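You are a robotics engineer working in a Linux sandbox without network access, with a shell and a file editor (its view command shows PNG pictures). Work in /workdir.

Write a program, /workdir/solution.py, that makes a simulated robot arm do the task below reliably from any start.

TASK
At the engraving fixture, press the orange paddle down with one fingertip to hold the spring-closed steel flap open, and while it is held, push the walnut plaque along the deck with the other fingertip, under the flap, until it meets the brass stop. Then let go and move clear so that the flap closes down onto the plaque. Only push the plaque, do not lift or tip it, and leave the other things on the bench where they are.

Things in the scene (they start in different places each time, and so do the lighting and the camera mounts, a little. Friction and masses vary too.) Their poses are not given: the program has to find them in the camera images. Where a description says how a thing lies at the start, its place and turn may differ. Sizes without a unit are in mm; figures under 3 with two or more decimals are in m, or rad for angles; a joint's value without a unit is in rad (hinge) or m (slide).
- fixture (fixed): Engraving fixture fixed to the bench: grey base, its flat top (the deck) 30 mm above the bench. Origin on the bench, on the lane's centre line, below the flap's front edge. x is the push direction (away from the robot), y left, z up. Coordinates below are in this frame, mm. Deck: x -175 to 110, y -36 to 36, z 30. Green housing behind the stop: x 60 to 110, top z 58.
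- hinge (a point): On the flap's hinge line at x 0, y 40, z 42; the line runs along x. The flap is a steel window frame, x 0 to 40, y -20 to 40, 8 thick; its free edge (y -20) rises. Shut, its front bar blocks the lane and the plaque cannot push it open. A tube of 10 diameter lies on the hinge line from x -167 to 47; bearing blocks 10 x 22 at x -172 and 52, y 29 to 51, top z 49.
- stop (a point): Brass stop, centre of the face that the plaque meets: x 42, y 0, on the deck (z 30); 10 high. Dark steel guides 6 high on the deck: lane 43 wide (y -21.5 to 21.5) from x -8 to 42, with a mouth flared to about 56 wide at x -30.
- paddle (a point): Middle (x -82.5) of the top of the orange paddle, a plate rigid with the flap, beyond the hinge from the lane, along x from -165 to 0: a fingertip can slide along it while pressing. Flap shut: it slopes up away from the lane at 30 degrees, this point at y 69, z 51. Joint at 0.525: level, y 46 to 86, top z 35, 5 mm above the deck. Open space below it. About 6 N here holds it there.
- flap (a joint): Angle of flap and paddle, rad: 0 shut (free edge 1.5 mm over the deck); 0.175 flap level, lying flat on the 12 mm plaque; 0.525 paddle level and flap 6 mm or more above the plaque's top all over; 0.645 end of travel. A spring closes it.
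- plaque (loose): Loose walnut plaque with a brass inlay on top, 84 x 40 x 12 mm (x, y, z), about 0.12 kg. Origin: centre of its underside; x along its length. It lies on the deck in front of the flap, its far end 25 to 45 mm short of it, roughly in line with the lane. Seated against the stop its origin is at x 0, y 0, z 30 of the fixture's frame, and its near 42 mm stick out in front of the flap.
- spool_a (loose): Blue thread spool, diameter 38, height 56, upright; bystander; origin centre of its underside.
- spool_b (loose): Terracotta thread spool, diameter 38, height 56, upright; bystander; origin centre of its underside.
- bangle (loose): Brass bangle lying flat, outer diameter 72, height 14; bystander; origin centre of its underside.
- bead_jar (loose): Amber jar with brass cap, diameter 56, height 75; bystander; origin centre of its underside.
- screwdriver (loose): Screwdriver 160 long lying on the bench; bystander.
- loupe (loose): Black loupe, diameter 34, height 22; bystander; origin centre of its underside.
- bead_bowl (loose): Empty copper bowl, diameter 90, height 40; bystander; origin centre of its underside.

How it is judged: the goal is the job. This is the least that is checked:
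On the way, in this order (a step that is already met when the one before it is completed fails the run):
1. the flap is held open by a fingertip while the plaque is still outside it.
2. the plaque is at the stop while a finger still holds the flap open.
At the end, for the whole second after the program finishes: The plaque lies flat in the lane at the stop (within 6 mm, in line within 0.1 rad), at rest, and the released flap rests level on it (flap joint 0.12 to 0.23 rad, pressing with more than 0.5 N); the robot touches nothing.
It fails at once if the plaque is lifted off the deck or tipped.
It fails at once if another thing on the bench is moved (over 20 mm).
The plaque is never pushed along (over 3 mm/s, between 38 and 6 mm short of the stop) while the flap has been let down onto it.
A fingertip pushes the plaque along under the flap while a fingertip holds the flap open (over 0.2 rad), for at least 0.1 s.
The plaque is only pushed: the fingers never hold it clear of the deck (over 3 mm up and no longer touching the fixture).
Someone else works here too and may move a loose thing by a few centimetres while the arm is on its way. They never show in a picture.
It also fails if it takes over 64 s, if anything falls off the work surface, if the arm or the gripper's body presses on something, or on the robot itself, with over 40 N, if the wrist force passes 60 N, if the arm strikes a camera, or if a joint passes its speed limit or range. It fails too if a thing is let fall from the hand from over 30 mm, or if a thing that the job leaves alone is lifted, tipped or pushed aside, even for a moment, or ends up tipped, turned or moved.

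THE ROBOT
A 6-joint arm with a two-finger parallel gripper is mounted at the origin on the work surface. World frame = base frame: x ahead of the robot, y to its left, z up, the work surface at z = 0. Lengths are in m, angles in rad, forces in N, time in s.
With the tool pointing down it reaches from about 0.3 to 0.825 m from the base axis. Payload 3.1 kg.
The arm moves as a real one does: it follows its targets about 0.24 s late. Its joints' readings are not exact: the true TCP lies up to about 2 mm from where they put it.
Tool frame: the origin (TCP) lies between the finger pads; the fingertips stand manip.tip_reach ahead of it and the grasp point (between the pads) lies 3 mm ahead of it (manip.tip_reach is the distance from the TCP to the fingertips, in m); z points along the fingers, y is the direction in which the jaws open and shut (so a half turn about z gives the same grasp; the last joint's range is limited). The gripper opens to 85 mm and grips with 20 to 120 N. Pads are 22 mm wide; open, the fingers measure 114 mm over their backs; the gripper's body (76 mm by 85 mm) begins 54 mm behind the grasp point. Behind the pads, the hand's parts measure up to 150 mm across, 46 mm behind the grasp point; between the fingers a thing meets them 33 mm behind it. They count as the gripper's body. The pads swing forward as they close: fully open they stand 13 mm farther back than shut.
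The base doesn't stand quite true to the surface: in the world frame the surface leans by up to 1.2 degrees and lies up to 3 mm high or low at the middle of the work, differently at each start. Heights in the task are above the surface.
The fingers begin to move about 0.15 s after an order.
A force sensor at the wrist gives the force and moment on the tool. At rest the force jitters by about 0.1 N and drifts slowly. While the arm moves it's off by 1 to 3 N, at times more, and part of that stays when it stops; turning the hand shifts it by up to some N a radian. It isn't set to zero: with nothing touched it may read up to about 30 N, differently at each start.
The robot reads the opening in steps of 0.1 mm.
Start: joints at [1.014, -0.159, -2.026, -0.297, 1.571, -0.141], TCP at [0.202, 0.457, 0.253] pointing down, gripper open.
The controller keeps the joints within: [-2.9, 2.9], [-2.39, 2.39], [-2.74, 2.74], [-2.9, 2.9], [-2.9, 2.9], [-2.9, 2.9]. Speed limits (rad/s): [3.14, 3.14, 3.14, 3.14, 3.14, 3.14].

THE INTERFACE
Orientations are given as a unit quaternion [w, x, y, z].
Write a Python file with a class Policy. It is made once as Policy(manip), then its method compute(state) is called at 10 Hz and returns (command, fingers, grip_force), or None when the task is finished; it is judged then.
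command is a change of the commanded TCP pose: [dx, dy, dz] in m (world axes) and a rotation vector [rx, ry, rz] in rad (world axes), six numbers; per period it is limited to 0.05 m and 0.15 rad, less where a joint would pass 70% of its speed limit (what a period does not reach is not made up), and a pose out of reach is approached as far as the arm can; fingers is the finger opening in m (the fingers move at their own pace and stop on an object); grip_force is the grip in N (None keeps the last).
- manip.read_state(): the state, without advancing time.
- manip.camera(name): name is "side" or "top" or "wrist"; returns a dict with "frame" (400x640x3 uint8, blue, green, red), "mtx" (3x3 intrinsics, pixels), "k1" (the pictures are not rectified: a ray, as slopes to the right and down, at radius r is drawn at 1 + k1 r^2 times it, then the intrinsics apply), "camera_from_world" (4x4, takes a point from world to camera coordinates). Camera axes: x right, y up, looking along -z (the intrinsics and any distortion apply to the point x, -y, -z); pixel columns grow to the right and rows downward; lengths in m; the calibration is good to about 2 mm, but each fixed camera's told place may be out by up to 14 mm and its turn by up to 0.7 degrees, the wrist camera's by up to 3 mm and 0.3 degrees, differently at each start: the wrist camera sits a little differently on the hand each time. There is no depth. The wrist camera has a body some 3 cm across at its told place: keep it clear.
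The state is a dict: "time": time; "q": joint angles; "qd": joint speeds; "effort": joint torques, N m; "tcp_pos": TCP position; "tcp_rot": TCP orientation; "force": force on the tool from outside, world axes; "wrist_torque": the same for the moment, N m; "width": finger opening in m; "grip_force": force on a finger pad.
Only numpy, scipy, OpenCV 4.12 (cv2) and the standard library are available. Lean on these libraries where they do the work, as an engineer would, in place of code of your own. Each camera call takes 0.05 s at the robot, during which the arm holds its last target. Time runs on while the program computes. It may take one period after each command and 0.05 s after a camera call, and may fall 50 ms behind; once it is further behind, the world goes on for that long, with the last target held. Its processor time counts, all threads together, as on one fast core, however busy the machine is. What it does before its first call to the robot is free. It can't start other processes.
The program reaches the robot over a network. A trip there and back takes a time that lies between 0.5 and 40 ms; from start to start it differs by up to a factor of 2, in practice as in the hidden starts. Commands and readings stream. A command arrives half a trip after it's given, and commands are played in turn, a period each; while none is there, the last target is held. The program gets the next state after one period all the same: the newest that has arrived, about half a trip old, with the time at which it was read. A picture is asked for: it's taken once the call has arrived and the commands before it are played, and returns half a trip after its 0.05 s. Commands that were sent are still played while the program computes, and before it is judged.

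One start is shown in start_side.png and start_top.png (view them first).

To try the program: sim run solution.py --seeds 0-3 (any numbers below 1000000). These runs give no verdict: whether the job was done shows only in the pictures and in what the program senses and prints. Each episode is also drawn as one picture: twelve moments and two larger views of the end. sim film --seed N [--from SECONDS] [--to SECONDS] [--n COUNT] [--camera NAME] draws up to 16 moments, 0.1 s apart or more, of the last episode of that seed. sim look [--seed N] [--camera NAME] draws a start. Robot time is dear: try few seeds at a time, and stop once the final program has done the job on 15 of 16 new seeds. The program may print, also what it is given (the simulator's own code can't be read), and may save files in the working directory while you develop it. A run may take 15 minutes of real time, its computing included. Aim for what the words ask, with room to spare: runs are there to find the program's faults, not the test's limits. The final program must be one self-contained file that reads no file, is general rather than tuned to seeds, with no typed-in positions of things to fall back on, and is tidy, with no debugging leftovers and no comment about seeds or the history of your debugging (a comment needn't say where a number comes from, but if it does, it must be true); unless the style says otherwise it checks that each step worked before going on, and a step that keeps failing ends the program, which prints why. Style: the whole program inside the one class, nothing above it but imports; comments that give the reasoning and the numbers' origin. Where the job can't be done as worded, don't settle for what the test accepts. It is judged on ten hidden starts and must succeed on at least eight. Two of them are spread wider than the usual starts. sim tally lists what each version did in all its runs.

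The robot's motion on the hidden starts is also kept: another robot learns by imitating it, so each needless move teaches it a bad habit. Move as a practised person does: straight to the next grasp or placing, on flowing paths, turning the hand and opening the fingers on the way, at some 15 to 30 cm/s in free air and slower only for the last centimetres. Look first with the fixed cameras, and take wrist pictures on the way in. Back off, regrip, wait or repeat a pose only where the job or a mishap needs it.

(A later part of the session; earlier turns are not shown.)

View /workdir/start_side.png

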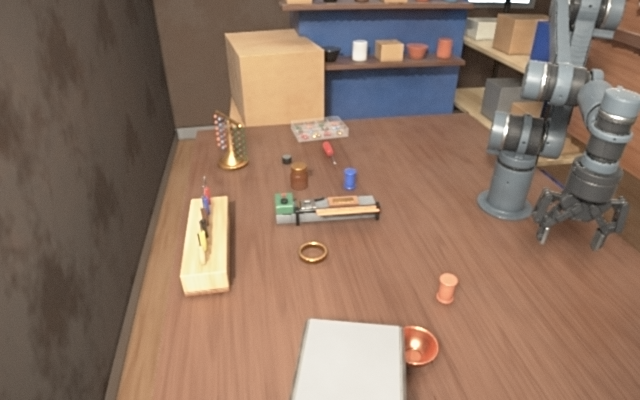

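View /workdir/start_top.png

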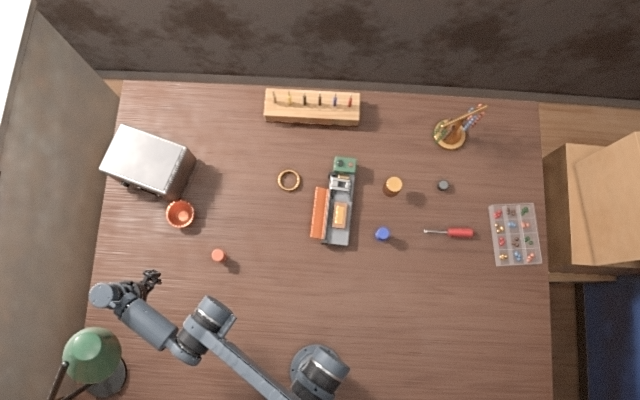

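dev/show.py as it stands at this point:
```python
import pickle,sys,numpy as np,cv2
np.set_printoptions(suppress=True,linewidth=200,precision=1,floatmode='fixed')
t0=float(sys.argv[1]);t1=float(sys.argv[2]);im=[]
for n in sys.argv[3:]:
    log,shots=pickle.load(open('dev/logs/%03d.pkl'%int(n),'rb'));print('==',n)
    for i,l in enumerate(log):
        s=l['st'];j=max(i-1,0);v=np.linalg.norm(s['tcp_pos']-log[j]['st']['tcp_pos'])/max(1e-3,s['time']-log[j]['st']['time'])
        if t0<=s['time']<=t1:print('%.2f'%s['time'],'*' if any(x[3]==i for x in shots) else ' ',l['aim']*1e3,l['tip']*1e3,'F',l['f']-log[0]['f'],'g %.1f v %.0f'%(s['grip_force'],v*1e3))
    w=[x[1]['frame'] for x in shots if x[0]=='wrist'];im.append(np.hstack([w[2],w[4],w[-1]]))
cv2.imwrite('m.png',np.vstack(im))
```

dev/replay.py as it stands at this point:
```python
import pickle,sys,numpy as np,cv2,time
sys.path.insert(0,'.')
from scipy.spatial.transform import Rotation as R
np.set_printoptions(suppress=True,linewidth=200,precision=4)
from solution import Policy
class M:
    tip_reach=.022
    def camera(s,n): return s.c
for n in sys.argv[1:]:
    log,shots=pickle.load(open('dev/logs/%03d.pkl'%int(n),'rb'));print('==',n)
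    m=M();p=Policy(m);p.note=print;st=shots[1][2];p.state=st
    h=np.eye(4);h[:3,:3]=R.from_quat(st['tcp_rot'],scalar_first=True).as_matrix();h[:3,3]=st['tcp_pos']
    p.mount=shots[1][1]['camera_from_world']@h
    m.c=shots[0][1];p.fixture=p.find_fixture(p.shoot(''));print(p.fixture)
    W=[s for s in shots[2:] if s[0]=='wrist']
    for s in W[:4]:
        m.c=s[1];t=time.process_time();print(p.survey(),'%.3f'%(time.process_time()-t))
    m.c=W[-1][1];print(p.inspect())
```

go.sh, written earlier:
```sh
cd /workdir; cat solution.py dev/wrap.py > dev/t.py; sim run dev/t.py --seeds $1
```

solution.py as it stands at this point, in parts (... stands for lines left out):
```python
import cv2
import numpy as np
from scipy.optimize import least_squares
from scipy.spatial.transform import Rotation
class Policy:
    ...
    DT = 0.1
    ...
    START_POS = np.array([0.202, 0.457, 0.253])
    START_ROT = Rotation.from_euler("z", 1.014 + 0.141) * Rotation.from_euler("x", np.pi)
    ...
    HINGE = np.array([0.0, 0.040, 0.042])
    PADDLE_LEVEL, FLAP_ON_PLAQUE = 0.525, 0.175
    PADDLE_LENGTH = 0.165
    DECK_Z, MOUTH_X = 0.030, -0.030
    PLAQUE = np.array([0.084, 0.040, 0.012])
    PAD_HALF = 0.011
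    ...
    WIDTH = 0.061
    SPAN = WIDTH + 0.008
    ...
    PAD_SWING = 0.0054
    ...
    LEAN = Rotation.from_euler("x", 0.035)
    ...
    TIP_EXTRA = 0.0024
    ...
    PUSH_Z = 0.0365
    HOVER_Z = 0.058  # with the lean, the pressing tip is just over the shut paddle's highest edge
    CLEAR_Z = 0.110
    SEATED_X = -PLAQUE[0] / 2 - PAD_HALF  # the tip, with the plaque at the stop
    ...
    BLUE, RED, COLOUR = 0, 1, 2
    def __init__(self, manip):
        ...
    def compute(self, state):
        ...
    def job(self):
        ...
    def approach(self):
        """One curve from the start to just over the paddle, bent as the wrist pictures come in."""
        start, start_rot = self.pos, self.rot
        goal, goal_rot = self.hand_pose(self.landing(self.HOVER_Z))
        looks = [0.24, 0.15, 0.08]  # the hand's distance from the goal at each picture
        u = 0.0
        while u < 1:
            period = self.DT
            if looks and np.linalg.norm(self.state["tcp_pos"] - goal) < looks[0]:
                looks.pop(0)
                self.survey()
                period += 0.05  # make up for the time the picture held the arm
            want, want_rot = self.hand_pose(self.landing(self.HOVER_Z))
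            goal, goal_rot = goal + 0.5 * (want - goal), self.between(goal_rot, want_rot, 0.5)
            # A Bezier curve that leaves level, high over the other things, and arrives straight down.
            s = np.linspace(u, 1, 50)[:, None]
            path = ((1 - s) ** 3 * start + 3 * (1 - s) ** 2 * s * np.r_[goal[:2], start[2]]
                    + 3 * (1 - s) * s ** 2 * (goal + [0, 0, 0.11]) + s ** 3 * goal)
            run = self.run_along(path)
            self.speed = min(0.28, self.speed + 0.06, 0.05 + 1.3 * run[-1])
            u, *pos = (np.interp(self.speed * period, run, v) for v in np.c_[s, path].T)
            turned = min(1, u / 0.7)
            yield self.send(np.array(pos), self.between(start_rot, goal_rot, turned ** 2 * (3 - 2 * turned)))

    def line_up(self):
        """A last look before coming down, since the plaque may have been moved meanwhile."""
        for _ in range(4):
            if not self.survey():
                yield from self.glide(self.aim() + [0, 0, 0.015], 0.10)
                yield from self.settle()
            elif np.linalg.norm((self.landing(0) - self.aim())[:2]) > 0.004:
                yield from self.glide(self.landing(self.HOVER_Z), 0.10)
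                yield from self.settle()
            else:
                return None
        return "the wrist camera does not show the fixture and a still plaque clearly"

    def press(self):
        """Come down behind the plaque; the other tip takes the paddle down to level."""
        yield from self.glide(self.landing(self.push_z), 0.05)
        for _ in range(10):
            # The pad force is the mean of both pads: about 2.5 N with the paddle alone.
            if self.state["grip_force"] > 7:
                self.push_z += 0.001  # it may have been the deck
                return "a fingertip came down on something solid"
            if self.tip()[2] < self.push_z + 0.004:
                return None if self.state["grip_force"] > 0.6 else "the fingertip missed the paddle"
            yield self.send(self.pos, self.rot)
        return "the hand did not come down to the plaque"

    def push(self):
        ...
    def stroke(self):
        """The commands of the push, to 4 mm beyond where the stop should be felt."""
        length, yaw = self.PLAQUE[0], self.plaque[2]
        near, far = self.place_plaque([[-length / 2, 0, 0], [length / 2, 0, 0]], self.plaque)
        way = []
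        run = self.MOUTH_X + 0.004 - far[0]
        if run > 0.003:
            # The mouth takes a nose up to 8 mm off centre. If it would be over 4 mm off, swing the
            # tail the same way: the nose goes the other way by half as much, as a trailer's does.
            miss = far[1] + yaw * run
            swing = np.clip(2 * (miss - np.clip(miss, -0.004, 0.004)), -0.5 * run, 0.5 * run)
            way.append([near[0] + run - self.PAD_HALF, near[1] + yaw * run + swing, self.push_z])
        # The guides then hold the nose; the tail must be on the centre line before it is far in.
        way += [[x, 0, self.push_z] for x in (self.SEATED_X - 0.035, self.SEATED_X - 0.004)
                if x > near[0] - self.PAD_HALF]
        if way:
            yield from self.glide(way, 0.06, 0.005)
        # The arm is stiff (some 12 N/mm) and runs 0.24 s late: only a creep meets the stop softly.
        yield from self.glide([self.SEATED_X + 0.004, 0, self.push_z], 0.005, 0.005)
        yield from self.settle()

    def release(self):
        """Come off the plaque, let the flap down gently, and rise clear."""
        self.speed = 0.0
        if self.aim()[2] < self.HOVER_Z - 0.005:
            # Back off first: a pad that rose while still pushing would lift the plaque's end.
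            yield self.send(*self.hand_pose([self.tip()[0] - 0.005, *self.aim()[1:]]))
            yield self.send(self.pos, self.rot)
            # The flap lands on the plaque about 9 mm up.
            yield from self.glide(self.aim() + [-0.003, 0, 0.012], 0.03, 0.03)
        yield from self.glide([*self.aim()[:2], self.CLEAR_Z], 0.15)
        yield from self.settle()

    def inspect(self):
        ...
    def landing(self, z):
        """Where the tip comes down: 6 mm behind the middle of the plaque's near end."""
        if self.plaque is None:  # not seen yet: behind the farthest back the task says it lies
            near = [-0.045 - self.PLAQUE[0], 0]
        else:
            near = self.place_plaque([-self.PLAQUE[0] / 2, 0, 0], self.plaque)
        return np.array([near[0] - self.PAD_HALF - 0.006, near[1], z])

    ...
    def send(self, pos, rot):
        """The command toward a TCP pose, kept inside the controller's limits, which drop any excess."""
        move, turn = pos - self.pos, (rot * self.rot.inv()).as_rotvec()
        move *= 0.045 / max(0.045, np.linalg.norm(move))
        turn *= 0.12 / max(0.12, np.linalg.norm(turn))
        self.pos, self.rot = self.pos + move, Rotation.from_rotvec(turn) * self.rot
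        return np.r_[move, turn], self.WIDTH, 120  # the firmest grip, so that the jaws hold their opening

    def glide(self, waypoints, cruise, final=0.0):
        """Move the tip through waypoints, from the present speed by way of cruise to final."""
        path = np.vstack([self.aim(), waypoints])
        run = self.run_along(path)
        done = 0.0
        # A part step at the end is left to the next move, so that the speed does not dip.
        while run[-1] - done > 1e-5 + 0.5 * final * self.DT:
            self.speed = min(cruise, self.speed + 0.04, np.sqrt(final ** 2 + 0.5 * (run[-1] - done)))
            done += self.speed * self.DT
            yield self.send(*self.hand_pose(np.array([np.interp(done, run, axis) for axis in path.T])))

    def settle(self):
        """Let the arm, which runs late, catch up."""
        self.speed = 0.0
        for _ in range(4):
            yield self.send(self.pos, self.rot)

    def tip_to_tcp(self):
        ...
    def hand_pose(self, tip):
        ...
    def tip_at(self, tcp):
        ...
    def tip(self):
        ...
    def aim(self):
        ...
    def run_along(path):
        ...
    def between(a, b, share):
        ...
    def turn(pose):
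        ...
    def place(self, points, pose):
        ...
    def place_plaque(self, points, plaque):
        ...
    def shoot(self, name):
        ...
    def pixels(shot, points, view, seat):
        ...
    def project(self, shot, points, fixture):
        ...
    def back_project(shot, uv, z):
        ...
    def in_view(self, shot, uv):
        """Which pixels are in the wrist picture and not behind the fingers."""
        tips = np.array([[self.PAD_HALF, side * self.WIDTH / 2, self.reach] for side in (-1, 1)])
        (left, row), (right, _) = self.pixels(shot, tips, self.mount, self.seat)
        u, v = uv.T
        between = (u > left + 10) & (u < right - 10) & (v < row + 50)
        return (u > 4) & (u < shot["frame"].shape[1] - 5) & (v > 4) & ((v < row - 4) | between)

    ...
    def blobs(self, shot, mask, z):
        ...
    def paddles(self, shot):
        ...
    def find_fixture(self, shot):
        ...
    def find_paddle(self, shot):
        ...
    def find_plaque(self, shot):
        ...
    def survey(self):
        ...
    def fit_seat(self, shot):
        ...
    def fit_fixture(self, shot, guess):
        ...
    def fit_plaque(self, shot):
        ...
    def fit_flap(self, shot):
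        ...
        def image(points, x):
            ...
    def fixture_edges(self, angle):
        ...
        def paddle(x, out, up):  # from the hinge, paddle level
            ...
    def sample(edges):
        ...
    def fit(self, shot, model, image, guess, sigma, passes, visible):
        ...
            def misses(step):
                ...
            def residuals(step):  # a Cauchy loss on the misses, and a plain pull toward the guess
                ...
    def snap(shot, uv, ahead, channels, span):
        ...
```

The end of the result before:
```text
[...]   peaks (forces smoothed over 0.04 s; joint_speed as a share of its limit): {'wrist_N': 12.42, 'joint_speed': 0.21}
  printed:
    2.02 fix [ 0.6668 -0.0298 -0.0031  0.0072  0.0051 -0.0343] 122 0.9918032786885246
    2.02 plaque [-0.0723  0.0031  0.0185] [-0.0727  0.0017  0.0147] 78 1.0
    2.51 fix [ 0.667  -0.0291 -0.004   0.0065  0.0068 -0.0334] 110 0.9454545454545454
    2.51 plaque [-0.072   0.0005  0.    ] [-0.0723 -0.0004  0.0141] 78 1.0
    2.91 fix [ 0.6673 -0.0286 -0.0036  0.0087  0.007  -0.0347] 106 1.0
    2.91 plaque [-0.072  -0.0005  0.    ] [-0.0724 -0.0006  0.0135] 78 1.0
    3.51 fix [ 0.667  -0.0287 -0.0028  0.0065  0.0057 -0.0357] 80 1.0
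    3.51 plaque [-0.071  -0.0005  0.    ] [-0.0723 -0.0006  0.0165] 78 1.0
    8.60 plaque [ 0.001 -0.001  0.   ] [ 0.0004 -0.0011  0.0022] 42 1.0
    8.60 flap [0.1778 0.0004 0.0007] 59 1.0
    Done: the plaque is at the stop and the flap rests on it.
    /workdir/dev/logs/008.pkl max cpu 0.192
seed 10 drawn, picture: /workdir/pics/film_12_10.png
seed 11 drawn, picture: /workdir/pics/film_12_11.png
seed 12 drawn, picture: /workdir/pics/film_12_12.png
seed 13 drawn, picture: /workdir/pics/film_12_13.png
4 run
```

```bash
cd /workdir; python3 dev/show.py 0 12 9; python3 dev/show.py -1 -1 6 7 8 9; cat > dev/sum.py <<'E'
import pickle,sys,numpy as np,cv2
np.set_printoptions(suppress=True,linewidth=200,precision=1,floatmode='fixed')
ims=[]
for n in sys.argv[1:]:
    log,shots=pickle.load(open('dev/logs/%03d.pkl'%int(n),'rb'))
    tip=np.array([l['tip'] for l in log])*1e3;g=np.array([l['st']['grip_force'] for l in log]);aim=np.array([l['aim'] for l in log])*1e3
    i=np.argmax(g>0);on=[tip[k,2]+2.5-(51+(tip[k,1]+73-69.5)*.577) for k in (i,i-1)]
    k=np.argmax(tip[:,0]*(g>0)-1e3*(g==0));m=(g>0)&(tip[:,0]>tip[i,0]+4)&(np.arange(len(g))<=k)
    s=np.argmax(np.diff(aim[:,0])*(g[1:]>0)<-2)
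    print(n,'onset err in',np.array(on),'push z',np.array([tip[m,2].min(),tip[m,2].max()]),'g push %.1f..%.1f'%(g[m][:-4].min(),g[m][:-4].max()),'gmax %.1f'%g.max(),'stop x %.1f'%tip[s+1,0],'T %.1f'%log[-1]['st']['time'],'shots',len(shots),'plq',[l['plq'] for l in log if l['st']['grip_force']>0][0]*1e3)
    ims.append(cv2.addWeighted(shots[0][1]['frame'],.5,shots[-1][1]['frame'],.5,0)[110:290,140:520])
while len(ims)%4: ims.append(ims[0]*0)
cv2.imwrite('z.png',np.vstack([np.hstack(ims[i:i+4]) for i in range(0,len(ims),4)]))
E
python3 dev/sum.py 2 3 4 5 6 7 8 9
```

View /workdir/m.png

View /workdir/z.png

```text
== 9
0.00 * [-445.9  213.9  232.8] [-450.7  216.1  231.4] F [0.0 0.0 0.0] g 0.0 v 0
0.26   [-436.1  206.9  232.7] [-450.7  216.1  231.5] F [0.2 0.2 0.0] g 0.0 v 1
0.36   [-421.3  196.3  232.6] [-450.7  216.1  231.9] F [0.2 0.2 0.2] g 0.0 v 4
0.46   [-401.7  182.4  232.2] [-448.8  215.7  234.7] F [-0.4 -0.6 -0.5] g 0.0 v 33
0.56   [-378.9  166.1  231.4] [-444.2  212.0  236.1] F [-5.6  1.5 -0.6] g 0.0 v 60
0.66   [-356.0  149.8  230.2] [-430.9  203.6  235.1] F [-0.5  1.0 -1.2] g 0.0 v 157
0.76   [-333.2  133.5  228.5] [-414.0  193.2  235.7] F [-0.7  0.0 -1.0] g 0.0 v 199
0.86   [-310.5  117.3  226.2] [-393.7  179.7  235.5] F [ 1.3 -0.7  0.6] g 0.0 v 243
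0.96   [-287.8  101.1  223.2] [-371.8  164.6  234.7] F [ 0.9 -1.0 -0.6] g 0.0 v 266
1.06   [-265.2   85.0  219.1] [-349.1  148.8  233.3] F [-1.0  0.4  0.9] g 0.0 v 277
1.16   [-242.8   69.0  213.8] [-326.3  132.4  231.2] F [-0.9 -0.3 -1.8] g 0.0 v 282
1.26   [-220.7   53.3  206.6] [-304.2  115.6  227.6] F [-2.0  0.9  0.7] g 0.0 v 280
1.36 * [-189.2   30.8  190.4] [-281.7   99.5  224.0] F [ 0.2 -2.2 -0.6] g 0.0 v 279
1.56   [-172.8   19.1  176.2] [-237.6   67.6  216.6] F [-1.0  0.2 -0.9] g 0.0 v 274
1.66   [-161.2   10.9  160.1] [-223.5   57.9  212.5] F [-1.2  0.2  1.2] g 0.0 v 176
1.76   [-154.0    5.7  143.7] [-204.5   44.6  203.0] F [0.6 1.0 2.2] g 0.0 v 251
1.86 * [-155.9    2.7  122.6] [-199.7   25.3  195.2] F [-0.7 -1.1  0.5] g 0.0 v 296
2.05   [-149.5    3.4  108.6] [-176.5    7.6  166.9] F [-0.5 -0.5 -0.9] g 0.0 v 212
2.15   [-146.3    3.7   96.7] [-168.6    4.2  156.8] F [0.2 0.0 0.3] g 0.0 v 133
2.25   [-144.9    3.9   86.5] [-159.3    2.2  141.2] F [-1.2 -0.9  0.7] g 0.0 v 183
2.35 * [-142.6    3.5   75.7] [-149.3    0.8  130.4] F [ 1.1 -0.2 -0.7] g 0.0 v 173
2.54   [-142.6    3.8   67.5] [-141.5    0.8  106.4] F [-1.0 -0.5  1.1] g 0.0 v 132
2.64   [-142.7    3.9   60.8] [-139.4    1.4   99.1] F [-0.6  0.4  1.3] g 0.0 v 76
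2.74   [-142.7    4.0   58.3] [-138.7    1.5   89.0] F [-0.8 -0.1 -0.1] g 0.0 v 101
2.84 * [-142.9    3.8   52.2] [-138.8    1.2   78.5] F [0.0 0.1 1.0] g 0.0 v 94
3.04   [-142.9    3.9   47.2] [-139.1    1.1   64.7] F [-0.4  0.5  0.1] g 0.0 v 69
3.14   [-142.8    4.0   42.2] [-139.8    1.2   60.7] F [-1.2  0.3  0.9] g 0.0 v 41
3.24   [-142.7    4.1   37.2] [-141.2    1.9   55.9] F [-0.3 -0.2  0.2] g 0.0 v 51
3.34   [-142.7    4.1   36.5] [-141.9    2.9   51.1] F [-0.3  0.7  1.4] g 0.7 v 49
3.44   [-142.7    4.1   36.5] [-142.0    3.9   46.8] F [1.4 0.8 3.0] g 1.0 v 45
3.54   [-142.7    4.1   36.5] [-142.1    4.5   42.4] F [1.1 0.2 3.6] g 1.2 v 44
3.64   [-136.9    3.9   36.5] [-142.0    4.6   39.8] F [0.9 1.0 3.1] g 1.3 v 26
3.74   [-130.9    3.7   36.5] [-141.9    4.6   38.5] F [0.3 0.7 3.1] g 1.4 v 13
3.84   [-124.9    3.5   36.5] [-141.9    4.5   37.5] F [2.9 0.4 3.2] g 1.5 v 10
3.94   [-118.9    3.1   36.5] [-142.3    4.4   35.2] F [-3.0 -1.6  4.2] g 1.9 v 24
4.04   [-112.9    2.5   36.5] [-138.7    6.0   35.1] F [-3.1 -1.2  3.6] g 1.6 v 39
4.14   [-107.0    1.9   36.5] [-133.3    7.5   35.7] F [-4.3 -1.5  1.8] g 1.5 v 56
4.24   [-101.0    1.3   36.5] [-128.0    8.9   36.1] F [-5.0  1.5  1.9] g 1.5 v 55
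4.34   [-95.0   0.7  36.5] [-120.2    6.9   36.6] F [-3.1  0.8  2.4] g 1.4 v 81
4.44   [-89.1   0.1  36.5] [-113.1    4.9   36.7] F [-3.7  1.1  2.7] g 1.5 v 73
4.54   [-83.1   0.0  36.5] [-106.4    3.3   36.7] F [-4.1  1.5  3.1] g 1.5 v 69
4.64   [-77.1  -0.0  36.5] [-100.0    2.1   36.7] F [-4.2  0.7  3.4] g 1.6 v 65
4.74   [-71.1   0.0  36.5] [-93.8   1.2  36.8] F [-4.8  1.1  2.4] g 1.7 v 63
4.84   [-65.1  -0.0  36.5] [-87.7   0.7  36.7] F [-3.9 -0.0  3.2] g 1.7 v 61
4.94   [-59.1   0.0  36.5] [-81.7   0.4  36.7] F [-3.0 -0.3  2.8] g 1.7 v 61
5.04   [-57.0   0.0  36.5] [-75.6   0.3  36.7] F [-4.3 -0.8  3.8] g 1.7 v 60
5.14   [-56.5   0.0  36.5] [-69.6   0.3  36.7] F [-4.7  0.3  3.6] g 1.7 v 60
5.24   [-56.0   0.0  36.5] [-64.0   0.3  36.8] F [-3.4 -0.1  3.5] g 1.7 v 56
5.34   [-55.5  -0.0  36.5] [-60.3   0.3  36.8] F [-4.4  0.0  3.5] g 1.8 v 37
5.44   [-55.0   0.0  36.5] [-58.3   0.3  36.8] F [-4.5 -0.0  3.7] g 1.8 v 20
5.54   [-54.5  -0.0  36.5] [-57.1   0.3  36.8] F [-4.3  0.1  3.7] g 1.8 v 12
5.64   [-54.0   0.0  36.5] [-56.3   0.3  36.8] F [-4.6 -0.1  3.4] g 1.8 v 8
5.74   [-53.5  -0.0  36.5] [-55.7   0.3  36.8] F [-3.9 -0.9  3.4] g 1.8 v 6
5.84   [-53.0   0.0  36.5] [-55.1   0.3  36.8] F [-3.8 -0.5  3.3] g 1.8 v 6
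5.94   [-52.5   0.0  36.5] [-54.6   0.3  36.8] F [-3.6 -0.4  3.5] g 1.8 v 5
6.04   [-52.0   0.0  36.5] [-54.0   0.3  36.9] F [-4.1 -0.4  3.3] g 1.7 v 6
6.14   [-51.5   0.0  36.5] [-53.5   0.3  36.8] F [-4.1 -0.2  3.4] g 1.7 v 5
6.24   [-51.0   0.0  36.5] [-53.0   0.3  36.8] F [-4.0 -0.1  3.4] g 1.7 v 5
6.34   [-50.5   0.0  36.5] [-52.7   0.3  36.7] F [-5.4 -0.6  4.0] g 2.5 v 4
6.44   [-57.4  -0.0  36.5] [-52.4   0.4  36.6] F [-8.0 -0.8  6.1] g 3.8 v 3
6.54   [-57.4  -0.0  36.5] [-52.2   0.5  36.6] F [-9.8 -0.7  7.2] g 4.7 v 3
6.64   [-58.2   0.0  39.4] [-52.1   0.6  36.6] F [-9.1 -0.1  6.9] g 4.5 v 1
6.74   [-58.9  -0.0  42.3] [-52.3   0.5  36.5] F [-3.1  2.5  5.7] g 2.7 v 2
6.84   [-59.6  -0.0  45.2] [-53.4  -0.6  36.4] F [1.2 2.0 2.5] g 1.5 v 16
6.94   [-60.3   0.0  48.1] [-54.8  -1.6  38.1] F [1.8 1.6 2.8] g 1.2 v 24
7.04   [-60.3  -0.0  55.1] [-55.4  -2.1  41.3] F [0.6 1.4 2.6] g 1.0 v 33
7.14   [-60.3   0.0  66.1] [-56.9  -3.4  43.2] F [-0.8  0.2  0.6] g 0.0 v 28
7.24   [-60.3   0.0  81.0] [-57.9  -4.8  45.8] F [ 0.6 -1.7 -0.2] g 0.0 v 32
7.34   [-60.3   0.0  93.0] [-59.6  -2.9  51.4] F [-0.9  0.6 -1.4] g 0.0 v 61
7.44   [-60.3  -0.0 102.2] [-61.8  -2.1  58.9] F [-1.6 -0.1 -0.0] g 0.0 v 79
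7.54   [-60.3  -0.0 108.5] [-63.5  -2.2  68.8] F [-1.6 -0.1 -0.3] g 0.0 v 100
7.64   [-60.3   0.0 110.0] [-63.3  -2.0  80.8] F [-0.8  0.7  0.8] g 0.0 v 120
7.74   [-60.3   0.0 110.0] [-63.3  -1.9  91.1] F [-0.3  0.4  1.0] g 0.0 v 103
7.84   [-60.3   0.0 110.0] [-62.7  -1.2  99.7] F [-1.0  0.9  1.4] g 0.0 v 86
7.94   [-60.3   0.0 110.0] [-62.0  -0.6 105.2] F [-1.7  0.5  0.4] g 0.0 v 56
8.04   [-60.3   0.0 110.0] [-61.7  -0.3 107.7] F [-0.8  0.0  0.1] g 0.0 v 25
8.14 * [-60.3   0.0 110.0] [-61.5  -0.1 108.8] F [-0.1  0.3 -0.1] g 0.0 v 12
== 6
== 7
== 8
== 9
2 onset err in [1.8 2.9] push z [39.1 40.1] g push 1.5..1.9 gmax 19.0 stop x -53.0 T 10.8 shots 8 plq [-69.5   2.6 -58.5]
3 onset err in [1.3 2.3] push z [39.0 40.9] g push 1.5..1.9 gmax 16.8 stop x -56.5 T 10.8 shots 8 plq [-86.2  -1.1 -64.1]
4 onset err in [2.6 3.6] push z [39.0 40.4] g push 1.6..2.0 gmax 12.6 stop x -53.1 T 11.7 shots 8 plq [-83.4  -0.8 -45.7]
5 onset err in [1.5 2.4] push z [39.0 40.2] g push 1.6..2.1 gmax 13.7 stop x -52.8 T 11.8 shots 8 plq [-84.3  -1.6  49.0]
6 onset err in [-3.5  1.8] push z [35.2 36.8] g push 1.6..1.8 gmax 4.7 stop x -51.8 T 8.3 shots 8 plq [-79.8  -2.0 -52.8]
7 onset err in [-3.7  1.4] push z [34.9 36.9] g push 1.7..1.8 gmax 5.1 stop x -52.3 T 8.7 shots 8 plq [-80.1  -2.6  -5.1]
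8 onset err in [-3.7  1.1] push z [35.4 36.8] g push 1.6..1.7 gmax 5.2 stop x -52.3 T 8.6 shots 8 plq [-72.3  -0.6  16.5]
9 onset err in [-1.0  4.3] push z [35.7 36.9] g push 1.4..1.8 gmax 4.7 stop x -52.4 T 8.1 shots 8 plq [-83.8   2.0 -50.8]
```

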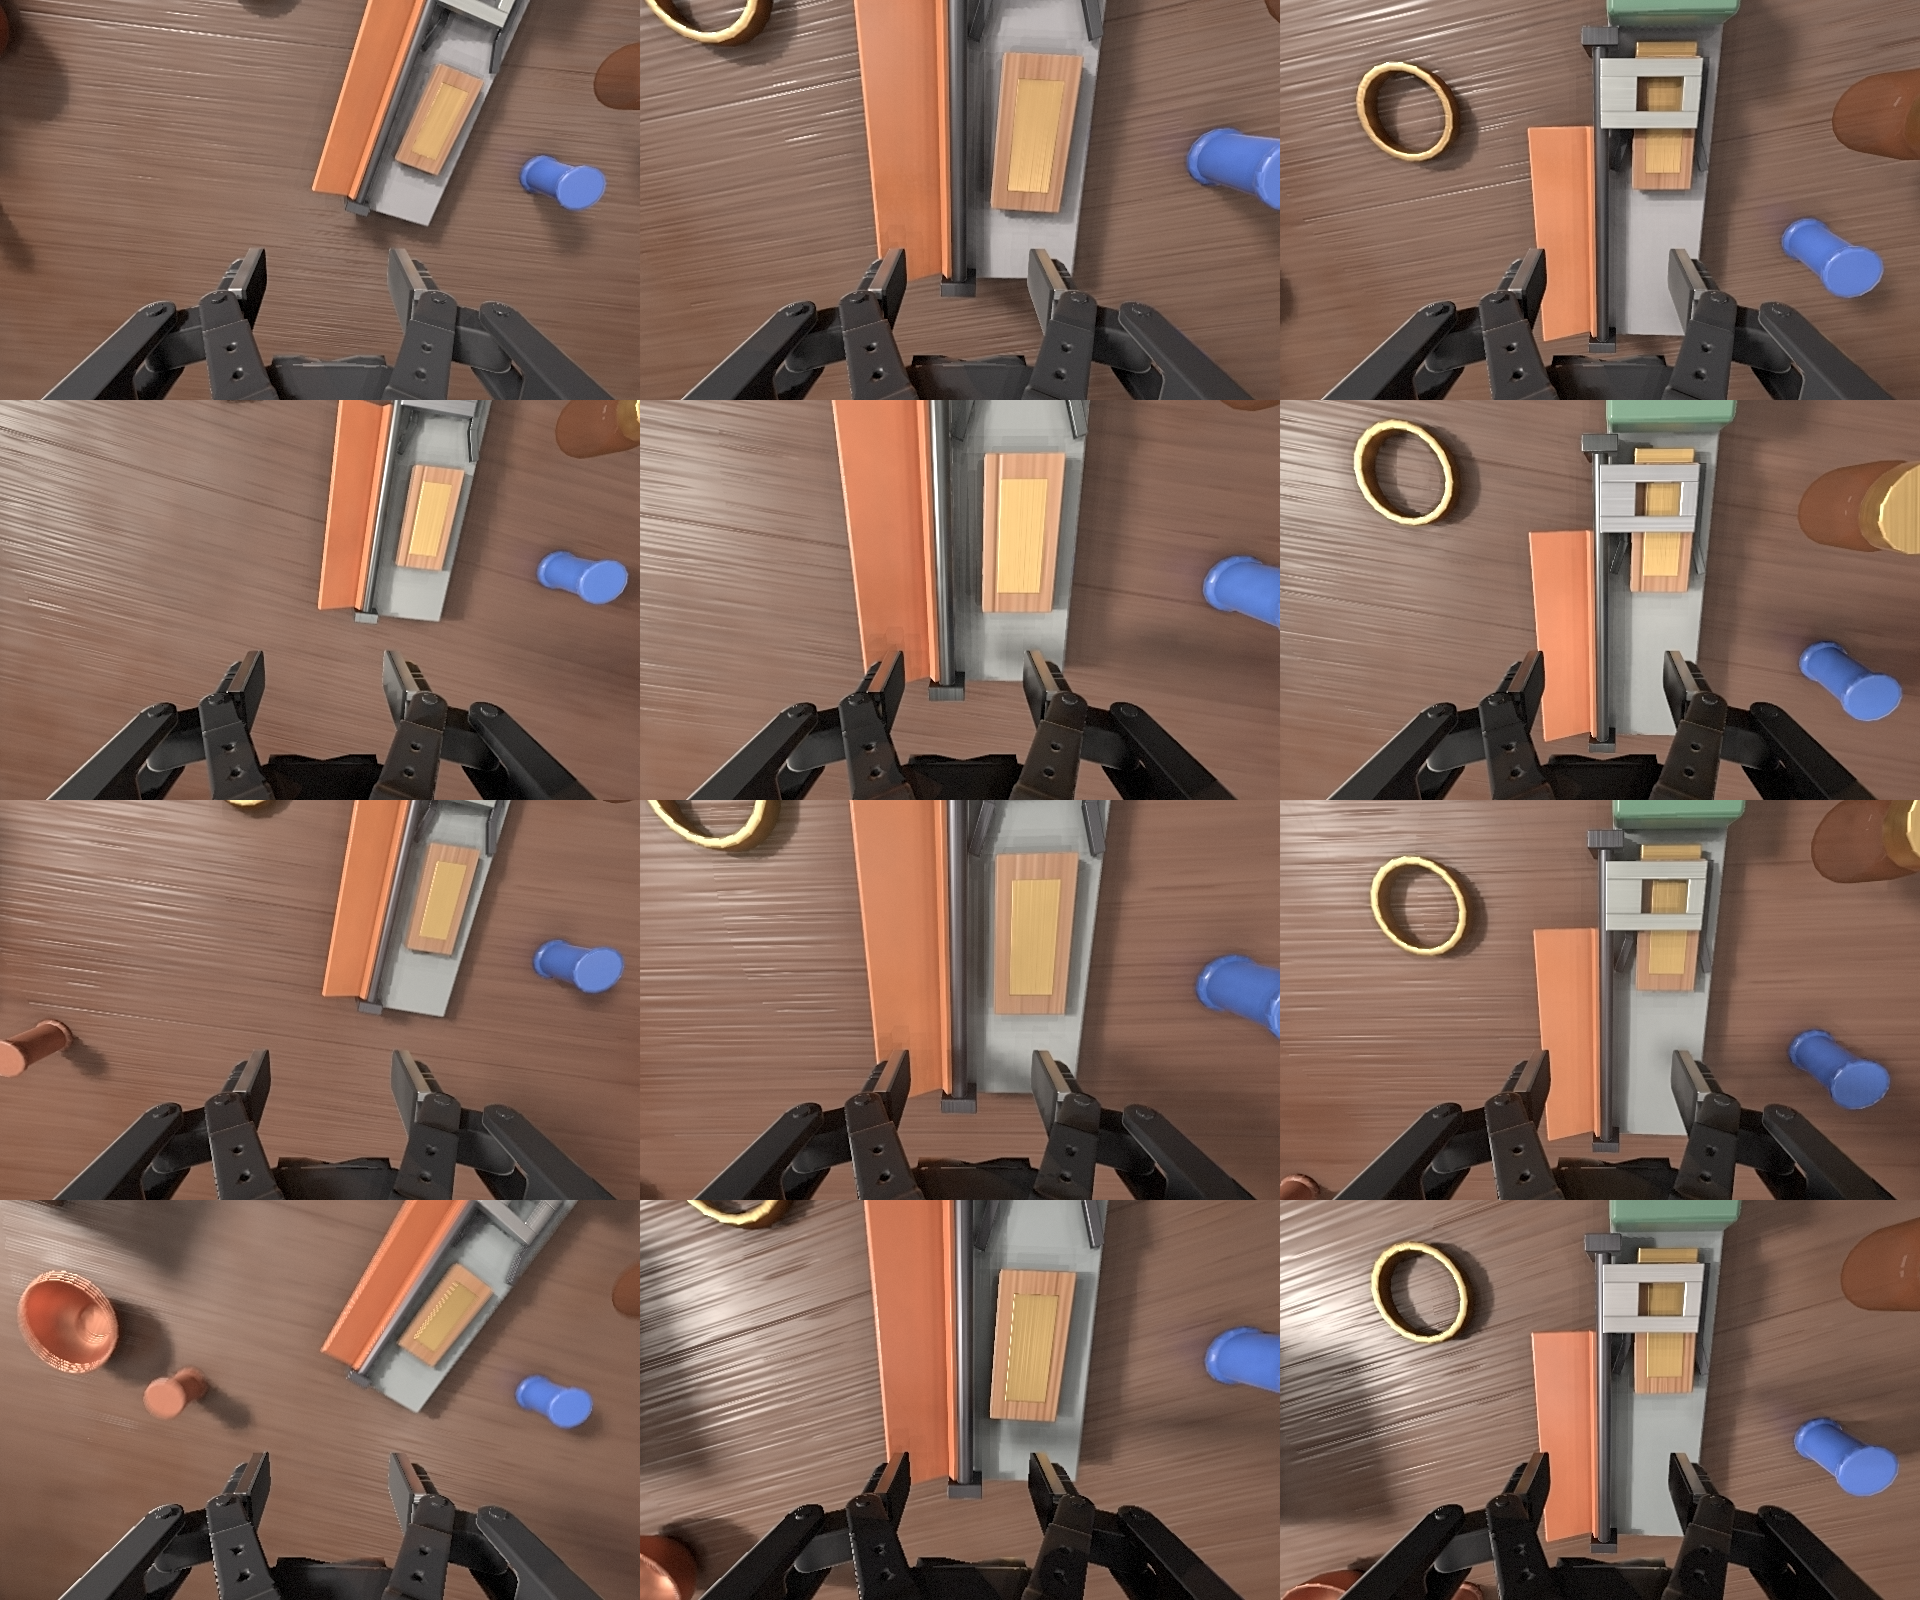

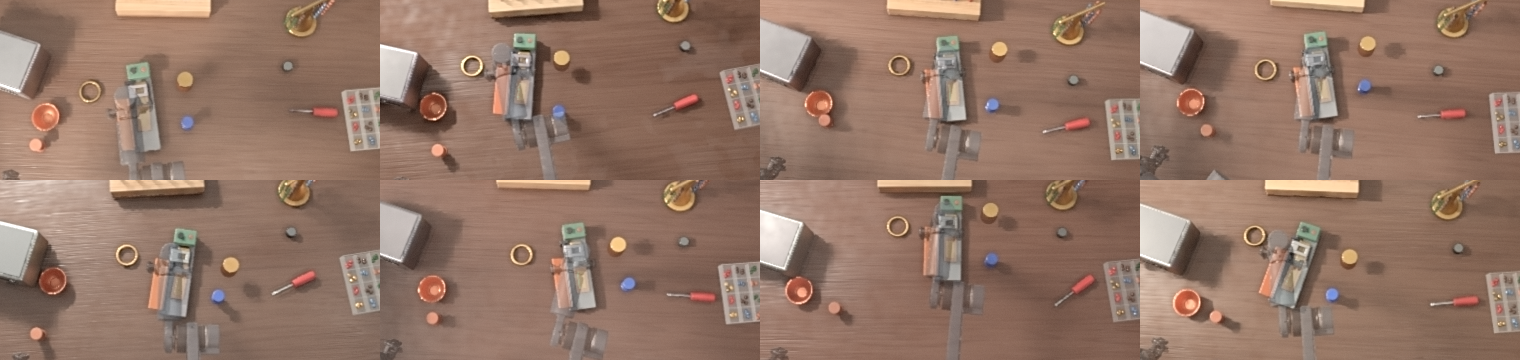

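```bash
cd /workdir; python3 - <<'E'
s=open('solution.py').read()
def rep(a,b):
    global s
    assert s.count(a)==1,a
    s=s.replace(a,b)
rep("""        looks = [0.24, 0.15, 0.08]  # the hand's distance from the goal at each picture
        u = 0.0
        while u < 1:
            period = self.DT
            if looks and np.linalg.norm(self.state["tcp_pos"] - goal) < looks[0]:
                looks.pop(0)
                self.survey()
                period += 0.05  # make up for the time the picture held the arm
""","""        looks = [0.26, 0.17, 0.10]  # the hand's distance from the goal just before each picture
        u, look = 0.0, False
        while u < 1:
            # A picture holds the arm for some 0.09 s; longer steps either side of it keep the pace even.
            period = self.DT + 0.045
            if look:
                self.survey()
                look = False
            elif looks and np.linalg.norm(self.state["tcp_pos"] - goal) < looks[0]:
                looks.pop(0)
                look = True
            else:
                period = self.DT
""")
rep("(v < row + 50)","(v < row + 95)")
rep("""        \"\"\"Where the tip comes down: 6 mm behind the middle of the plaque's near end.\"\"\"
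""","""        \"\"\"The tip's place at height z as it comes down to 6 mm behind the plaque's near end.

        The way down slants forward: joints stick when they reverse, which throws the tip off line,
        and so they reverse before the plaque is touched.
        \"\"\"
""")
rep("""        return np.array([near[0] - self.PAD_HALF - 0.006, near[1], z])""",
"""        x = near[0] - self.PAD_HALF - 0.006
        slanted = x - 0.25 * (z - self.push_z)
        return np.array([max(slanted, min(x, -self.PADDLE_LENGTH)), near[1], z])  # not off the paddle's end""")
rep("(self.landing(0) - self.aim())[:2]","(self.landing(self.HOVER_Z) - self.aim())[:2]")
rep("""            yield self.send(self.pos, self.rot)
        return "the hand did not""","""            yield self.send(self.pos, self.rot)
        return "the hand did not""")
rep("""        if way:
            yield from self.glide(way, 0.06, 0.005)""","""        if way:
            self.speed = 0.0
            yield from self.glide(way, 0.06, 0.005, ramp=0.012)  # a soft start keeps the tip on line""")
rep("def glide(self, waypoints, cruise, final=0.0):","def glide(self, waypoints, cruise, final=0.0, ramp=0.04):")
rep("self.speed + 0.04, np.sqrt","self.speed + ramp, np.sqrt")
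rep("(self.SEATED_X - 0.035, self.SEATED_X - 0.004)","(self.SEATED_X - 0.035, self.SEATED_X - 0.003)")
open('solution.py','w').write(s)
E
python3 dev/replay.py 2 3 4 5 6 7 8 9 | grep -E "flap|False"
cat > dev/inject.py <<'E'
    _n=0
    def approach(s):
        f=s.fit_plaque
        s.fit_plaque=lambda sh:(lambda p:None if p is None else p+[.02,.006,0])(f(sh))
        yield from super().approach()
        del s.fit_plaque
    def stroke(s):
        s._n+=1
        for c in super().stroke():
            yield c
            if s._n==1 and s.aim()[0]>-.075:
                yield from s.settle(); return
E
cat solution.py dev/wrap.py dev/inject.py > dev/t.py; sim run dev/t.py --seeds 14 | grep -v " seat"; bash dev/go.sh 11 | grep -v " seat"; python3 dev/show.py 1 5.2 11
```

```text
flap [0.1398 0.0001 0.0008] 80 1.0
flap [0.136  0.0002 0.001 ] 79 1.0
flap [ 0.1284 -0.0005  0.0005] 78 1.0
flap [0.1354 0.     0.0008] 81 1.0
flap [0.1231 0.0005 0.001 ] 81 0.9753086419753086
flap [0.1219 0.0001 0.0007] 80 0.9875
flap [0.1479 0.0004 0.0007] 81 1.0
False 0.036
flap [ 0.1159 -0.0001  0.0008] 80 0.9
seed 14: ran (14.72 s)
  peaks (forces smoothed over 0.04 s; joint_speed as a share of its limit): {'wrist_N': 12.63, 'joint_speed': 0.25}
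  printed:
    1.97 fix [ 0.6177 -0.073  -0.0031  0.0022 -0.0065 -0.1998] 124 1.0
    1.97 plaque [-0.084  0.005  0.   ] [-0.0838  0.0028 -0.0273] 78 1.0
    2.36 fix [ 0.6189 -0.0723 -0.003   0.0007 -0.011  -0.197 ] 106 0.7641509433962265
    2.36 plaque [-0.0834  0.0029 -0.0333] [-0.0836  0.0018 -0.0336] 78 1.0
    2.65 fix [ 0.6193 -0.0719 -0.0022  0.0012 -0.0152 -0.1972] 111 1.0
    2.65 plaque [-0.0833  0.0022 -0.0392] [-0.0835  0.0014 -0.03  ] 78 1.0
    3.24 fix [ 0.6192 -0.0719 -0.0016  0.003  -0.0144 -0.198 ] 81 1.0
    3.24 plaque [-0.083   0.0015  0.    ] [-0.0832  0.0013 -0.0302] 78 1.0
    4.04 fix [ 0.6196 -0.0723 -0.0014  0.0041 -0.0121 -0.1983] 77 0.961038961038961
    4.04 plaque [-0.083   0.0015  0.    ] [-0.0835  0.0013 -0.0315] 78 1.0
    8.34 plaque [-0.018  0.     0.   ] [-0.0183  0.     -0.0024] 53 1.0
    Not done: the stop was not felt
    9.03 plaque [-0.018  0.     0.   ] [-0.0184 -0.0001 -0.003 ] 54 1.0
    13.22 plaque [0.001  0.0005 0.    ] [ 0.0002 -0.     -0.0115] 42 1.0
    13.22 flap [0.1556 0.0002 0.0011] 80 0.975
    Done: the plaque is at the stop and the flap rests on it.
    /workdir/dev/logs/010.pkl max cpu 0.162
seed 14 drawn, picture: /workdir/pics/film_13_14.png
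1 run
seed 11: ran (9.34 s)
  peaks (forces smoothed over 0.04 s; joint_speed as a share of its limit): {'wrist_N': 10.54, 'joint_speed': 0.29}
  printed:
    1.36 fix [ 0.5804  0.0885  0.0077 -0.0066  0.0006 -0.2935] 124 0.6048387096774194
    1.86 fix [ 0.5834  0.0843 -0.002  -0.0008 -0.0184 -0.2982] 105 0.8380952380952381
    1.86 plaque [-0.0844  0.0027 -0.04  ] [-0.0849  0.0021 -0.0528] 78 1.0
    2.15 fix [ 0.583   0.0852 -0.004  -0.003  -0.0267 -0.2954] 104 0.7884615384615384
    2.15 plaque [-0.0835  0.0022 -0.0435] [-0.084   0.002  -0.0531] 78 1.0
    2.64 fix [ 0.5825  0.0864 -0.0048 -0.0065 -0.0152 -0.2925] 86 0.9883720930232558
    2.64 plaque [-0.0835  0.0021 -0.0465] [-0.0836  0.002  -0.0497] 78 1.0
    7.84 plaque [ 0.     -0.0015  0.    ] [-0.0006 -0.0007  0.0522] 43 1.0
    7.84 flap [ 0.1003 -0.0001  0.0009] 80 0.9
    Done: the plaque is at the stop and the flap rests on it.
    /workdir/dev/logs/011.pkl max cpu 0.132
seed 11 drawn, picture: /workdir/pics/film_14_11.png
1 run
== 11
1.06   [-266.4   83.5  218.7] [-349.6  147.8  233.2] F [-1.0  0.4  1.0] g 0.0 v 277
1.16   [-244.1   67.3  213.1] [-327.0  131.4  231.1] F [-1.0 -0.2 -1.8] g 0.0 v 280
1.26   [-212.7   44.5  201.4] [-305.0  114.3  227.4] F [-2.0  0.9  0.7] g 0.0 v 280
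1.36 * [-183.8   23.5  182.3] [-282.7   98.0  223.6] F [ 0.2 -2.2 -0.6] g 0.0 v 279
1.56   [-170.4   13.8  166.8] [-234.0   62.7  213.5] F [-1.0  0.3 -1.2] g 0.0 v 305
1.66   [-161.6    7.5  150.2] [-217.5   51.0  208.0] F [-1.3  0.3  1.3] g 0.0 v 210
1.76   [-155.1    2.7  126.7] [-198.9   37.8  196.5] F [0.6 1.1 2.1] g 0.0 v 256
1.86 * [-159.9    1.8  109.6] [-196.0   19.5  188.0] F [-1.2 -0.5  0.6] g 0.0 v 285
2.05   [-154.2    2.8   91.9] [-176.0    3.8  154.8] F [-0.8 -0.3 -1.2] g 0.0 v 218
2.15 * [-150.2    3.2   79.5] [-167.2    0.4  146.1] F [ 0.2 -0.0  0.1] g 0.0 v 141
2.34   [-149.2    3.7   70.9] [-154.3   -0.5  115.6] F [ 0.4 -0.7 -1.0] g 0.0 v 173
2.44   [-148.8    4.0   63.8] [-150.1    0.3  105.4] F [-0.5 -0.2  1.8] g 0.0 v 111
2.54   [-148.6    4.1   58.3] [-147.8    1.0   93.8] F [-1.1 -0.5  1.8] g 0.0 v 119
2.64 * [-147.2    3.4   52.7] [-146.2    0.5   82.8] F [-0.7  0.4  0.6] g 0.0 v 104
2.84   [-145.8    3.6   47.9] [-144.8    1.0   67.5] F [-0.0  0.2  0.9] g 0.0 v 77
2.94   [-144.5    3.8   43.1] [-145.0    1.0   62.5] F [-0.4  0.3  1.3] g 0.0 v 51
3.04   [-143.1    4.0   38.3] [-146.0    0.5   56.5] F [-0.3  0.4  0.4] g 0.0 v 61
3.14   [-142.6    4.1   36.5] [-146.9    0.8   50.4] F [-0.7  0.2  2.4] g 0.8 v 62
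3.24   [-142.6    4.1   36.5] [-146.6    2.1   45.5] F [-2.0 -1.4  2.4] g 1.3 v 51
3.34   [-142.6    4.1   36.5] [-145.5    2.9   41.2] F [-3.3 -1.4  2.6] g 1.6 v 45
3.44   [-141.4    4.1   36.5] [-144.2    3.6   38.7] F [-2.6 -1.7  3.4] g 1.7 v 29
3.54   [-139.0    4.0   36.5] [-143.5    4.0   37.6] F [-3.1 -2.1  4.0] g 1.7 v 14
3.64   [-135.4    3.8   36.5] [-142.9    4.3   37.2] F [-3.4 -1.7  3.6] g 1.7 v 7
3.74   [-130.6    3.7   36.5] [-142.2    4.7   37.0] F [-3.8 -1.5  3.5] g 1.7 v 9
3.84   [-124.6    3.5   36.5] [-140.8    5.6   37.2] F [-2.5 -1.8  2.7] g 1.5 v 17
3.94   [-118.6    3.1   36.5] [-138.2    6.8   37.6] F [-3.2 -0.8  3.0] g 1.4 v 29
4.04   [-112.7    2.5   36.5] [-134.5    7.8   37.9] F [-3.3 -0.6  3.4] g 1.6 v 38
4.14   [-106.7    1.9   36.5] [-130.9    8.7   37.5] F [-4.4 -1.5  2.3] g 1.6 v 38
4.24   [-100.7    1.3   36.5] [-125.2    8.1   37.4] F [-3.5  1.1  1.9] g 1.4 v 57
4.34   [-94.7   0.7  36.5] [-118.5    6.1   37.3] F [-3.2  0.8  2.8] g 1.5 v 70
4.44   [-88.8   0.1  36.5] [-111.8    4.4   37.1] F [-3.9  1.1  3.2] g 1.5 v 68
4.54   [-82.8   0.0  36.5] [-105.6    2.9   36.9] F [-4.3  1.4  3.7] g 1.6 v 64
4.64   [-76.8   0.0  36.5] [-99.4   1.9  36.9] F [-4.3  0.7  3.9] g 1.7 v 63
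4.74   [-70.8   0.0  36.5] [-93.3   1.1  36.8] F [-4.9  1.0  2.9] g 1.7 v 61
4.84   [-64.8   0.0  36.5] [-87.3   0.6  36.7] F [-4.0 -0.0  3.7] g 1.8 v 60
4.94   [-58.8   0.0  36.5] [-81.3   0.4  36.7] F [-3.1 -0.3  3.2] g 1.8 v 60
5.04   [-56.0   0.0  36.5] [-75.3   0.3  36.7] F [-4.4 -0.8  4.1] g 1.8 v 60
5.14   [-55.5   0.0  36.5] [-69.4   0.3  36.7] F [-4.8  0.3  3.8] g 1.8 v 60
```

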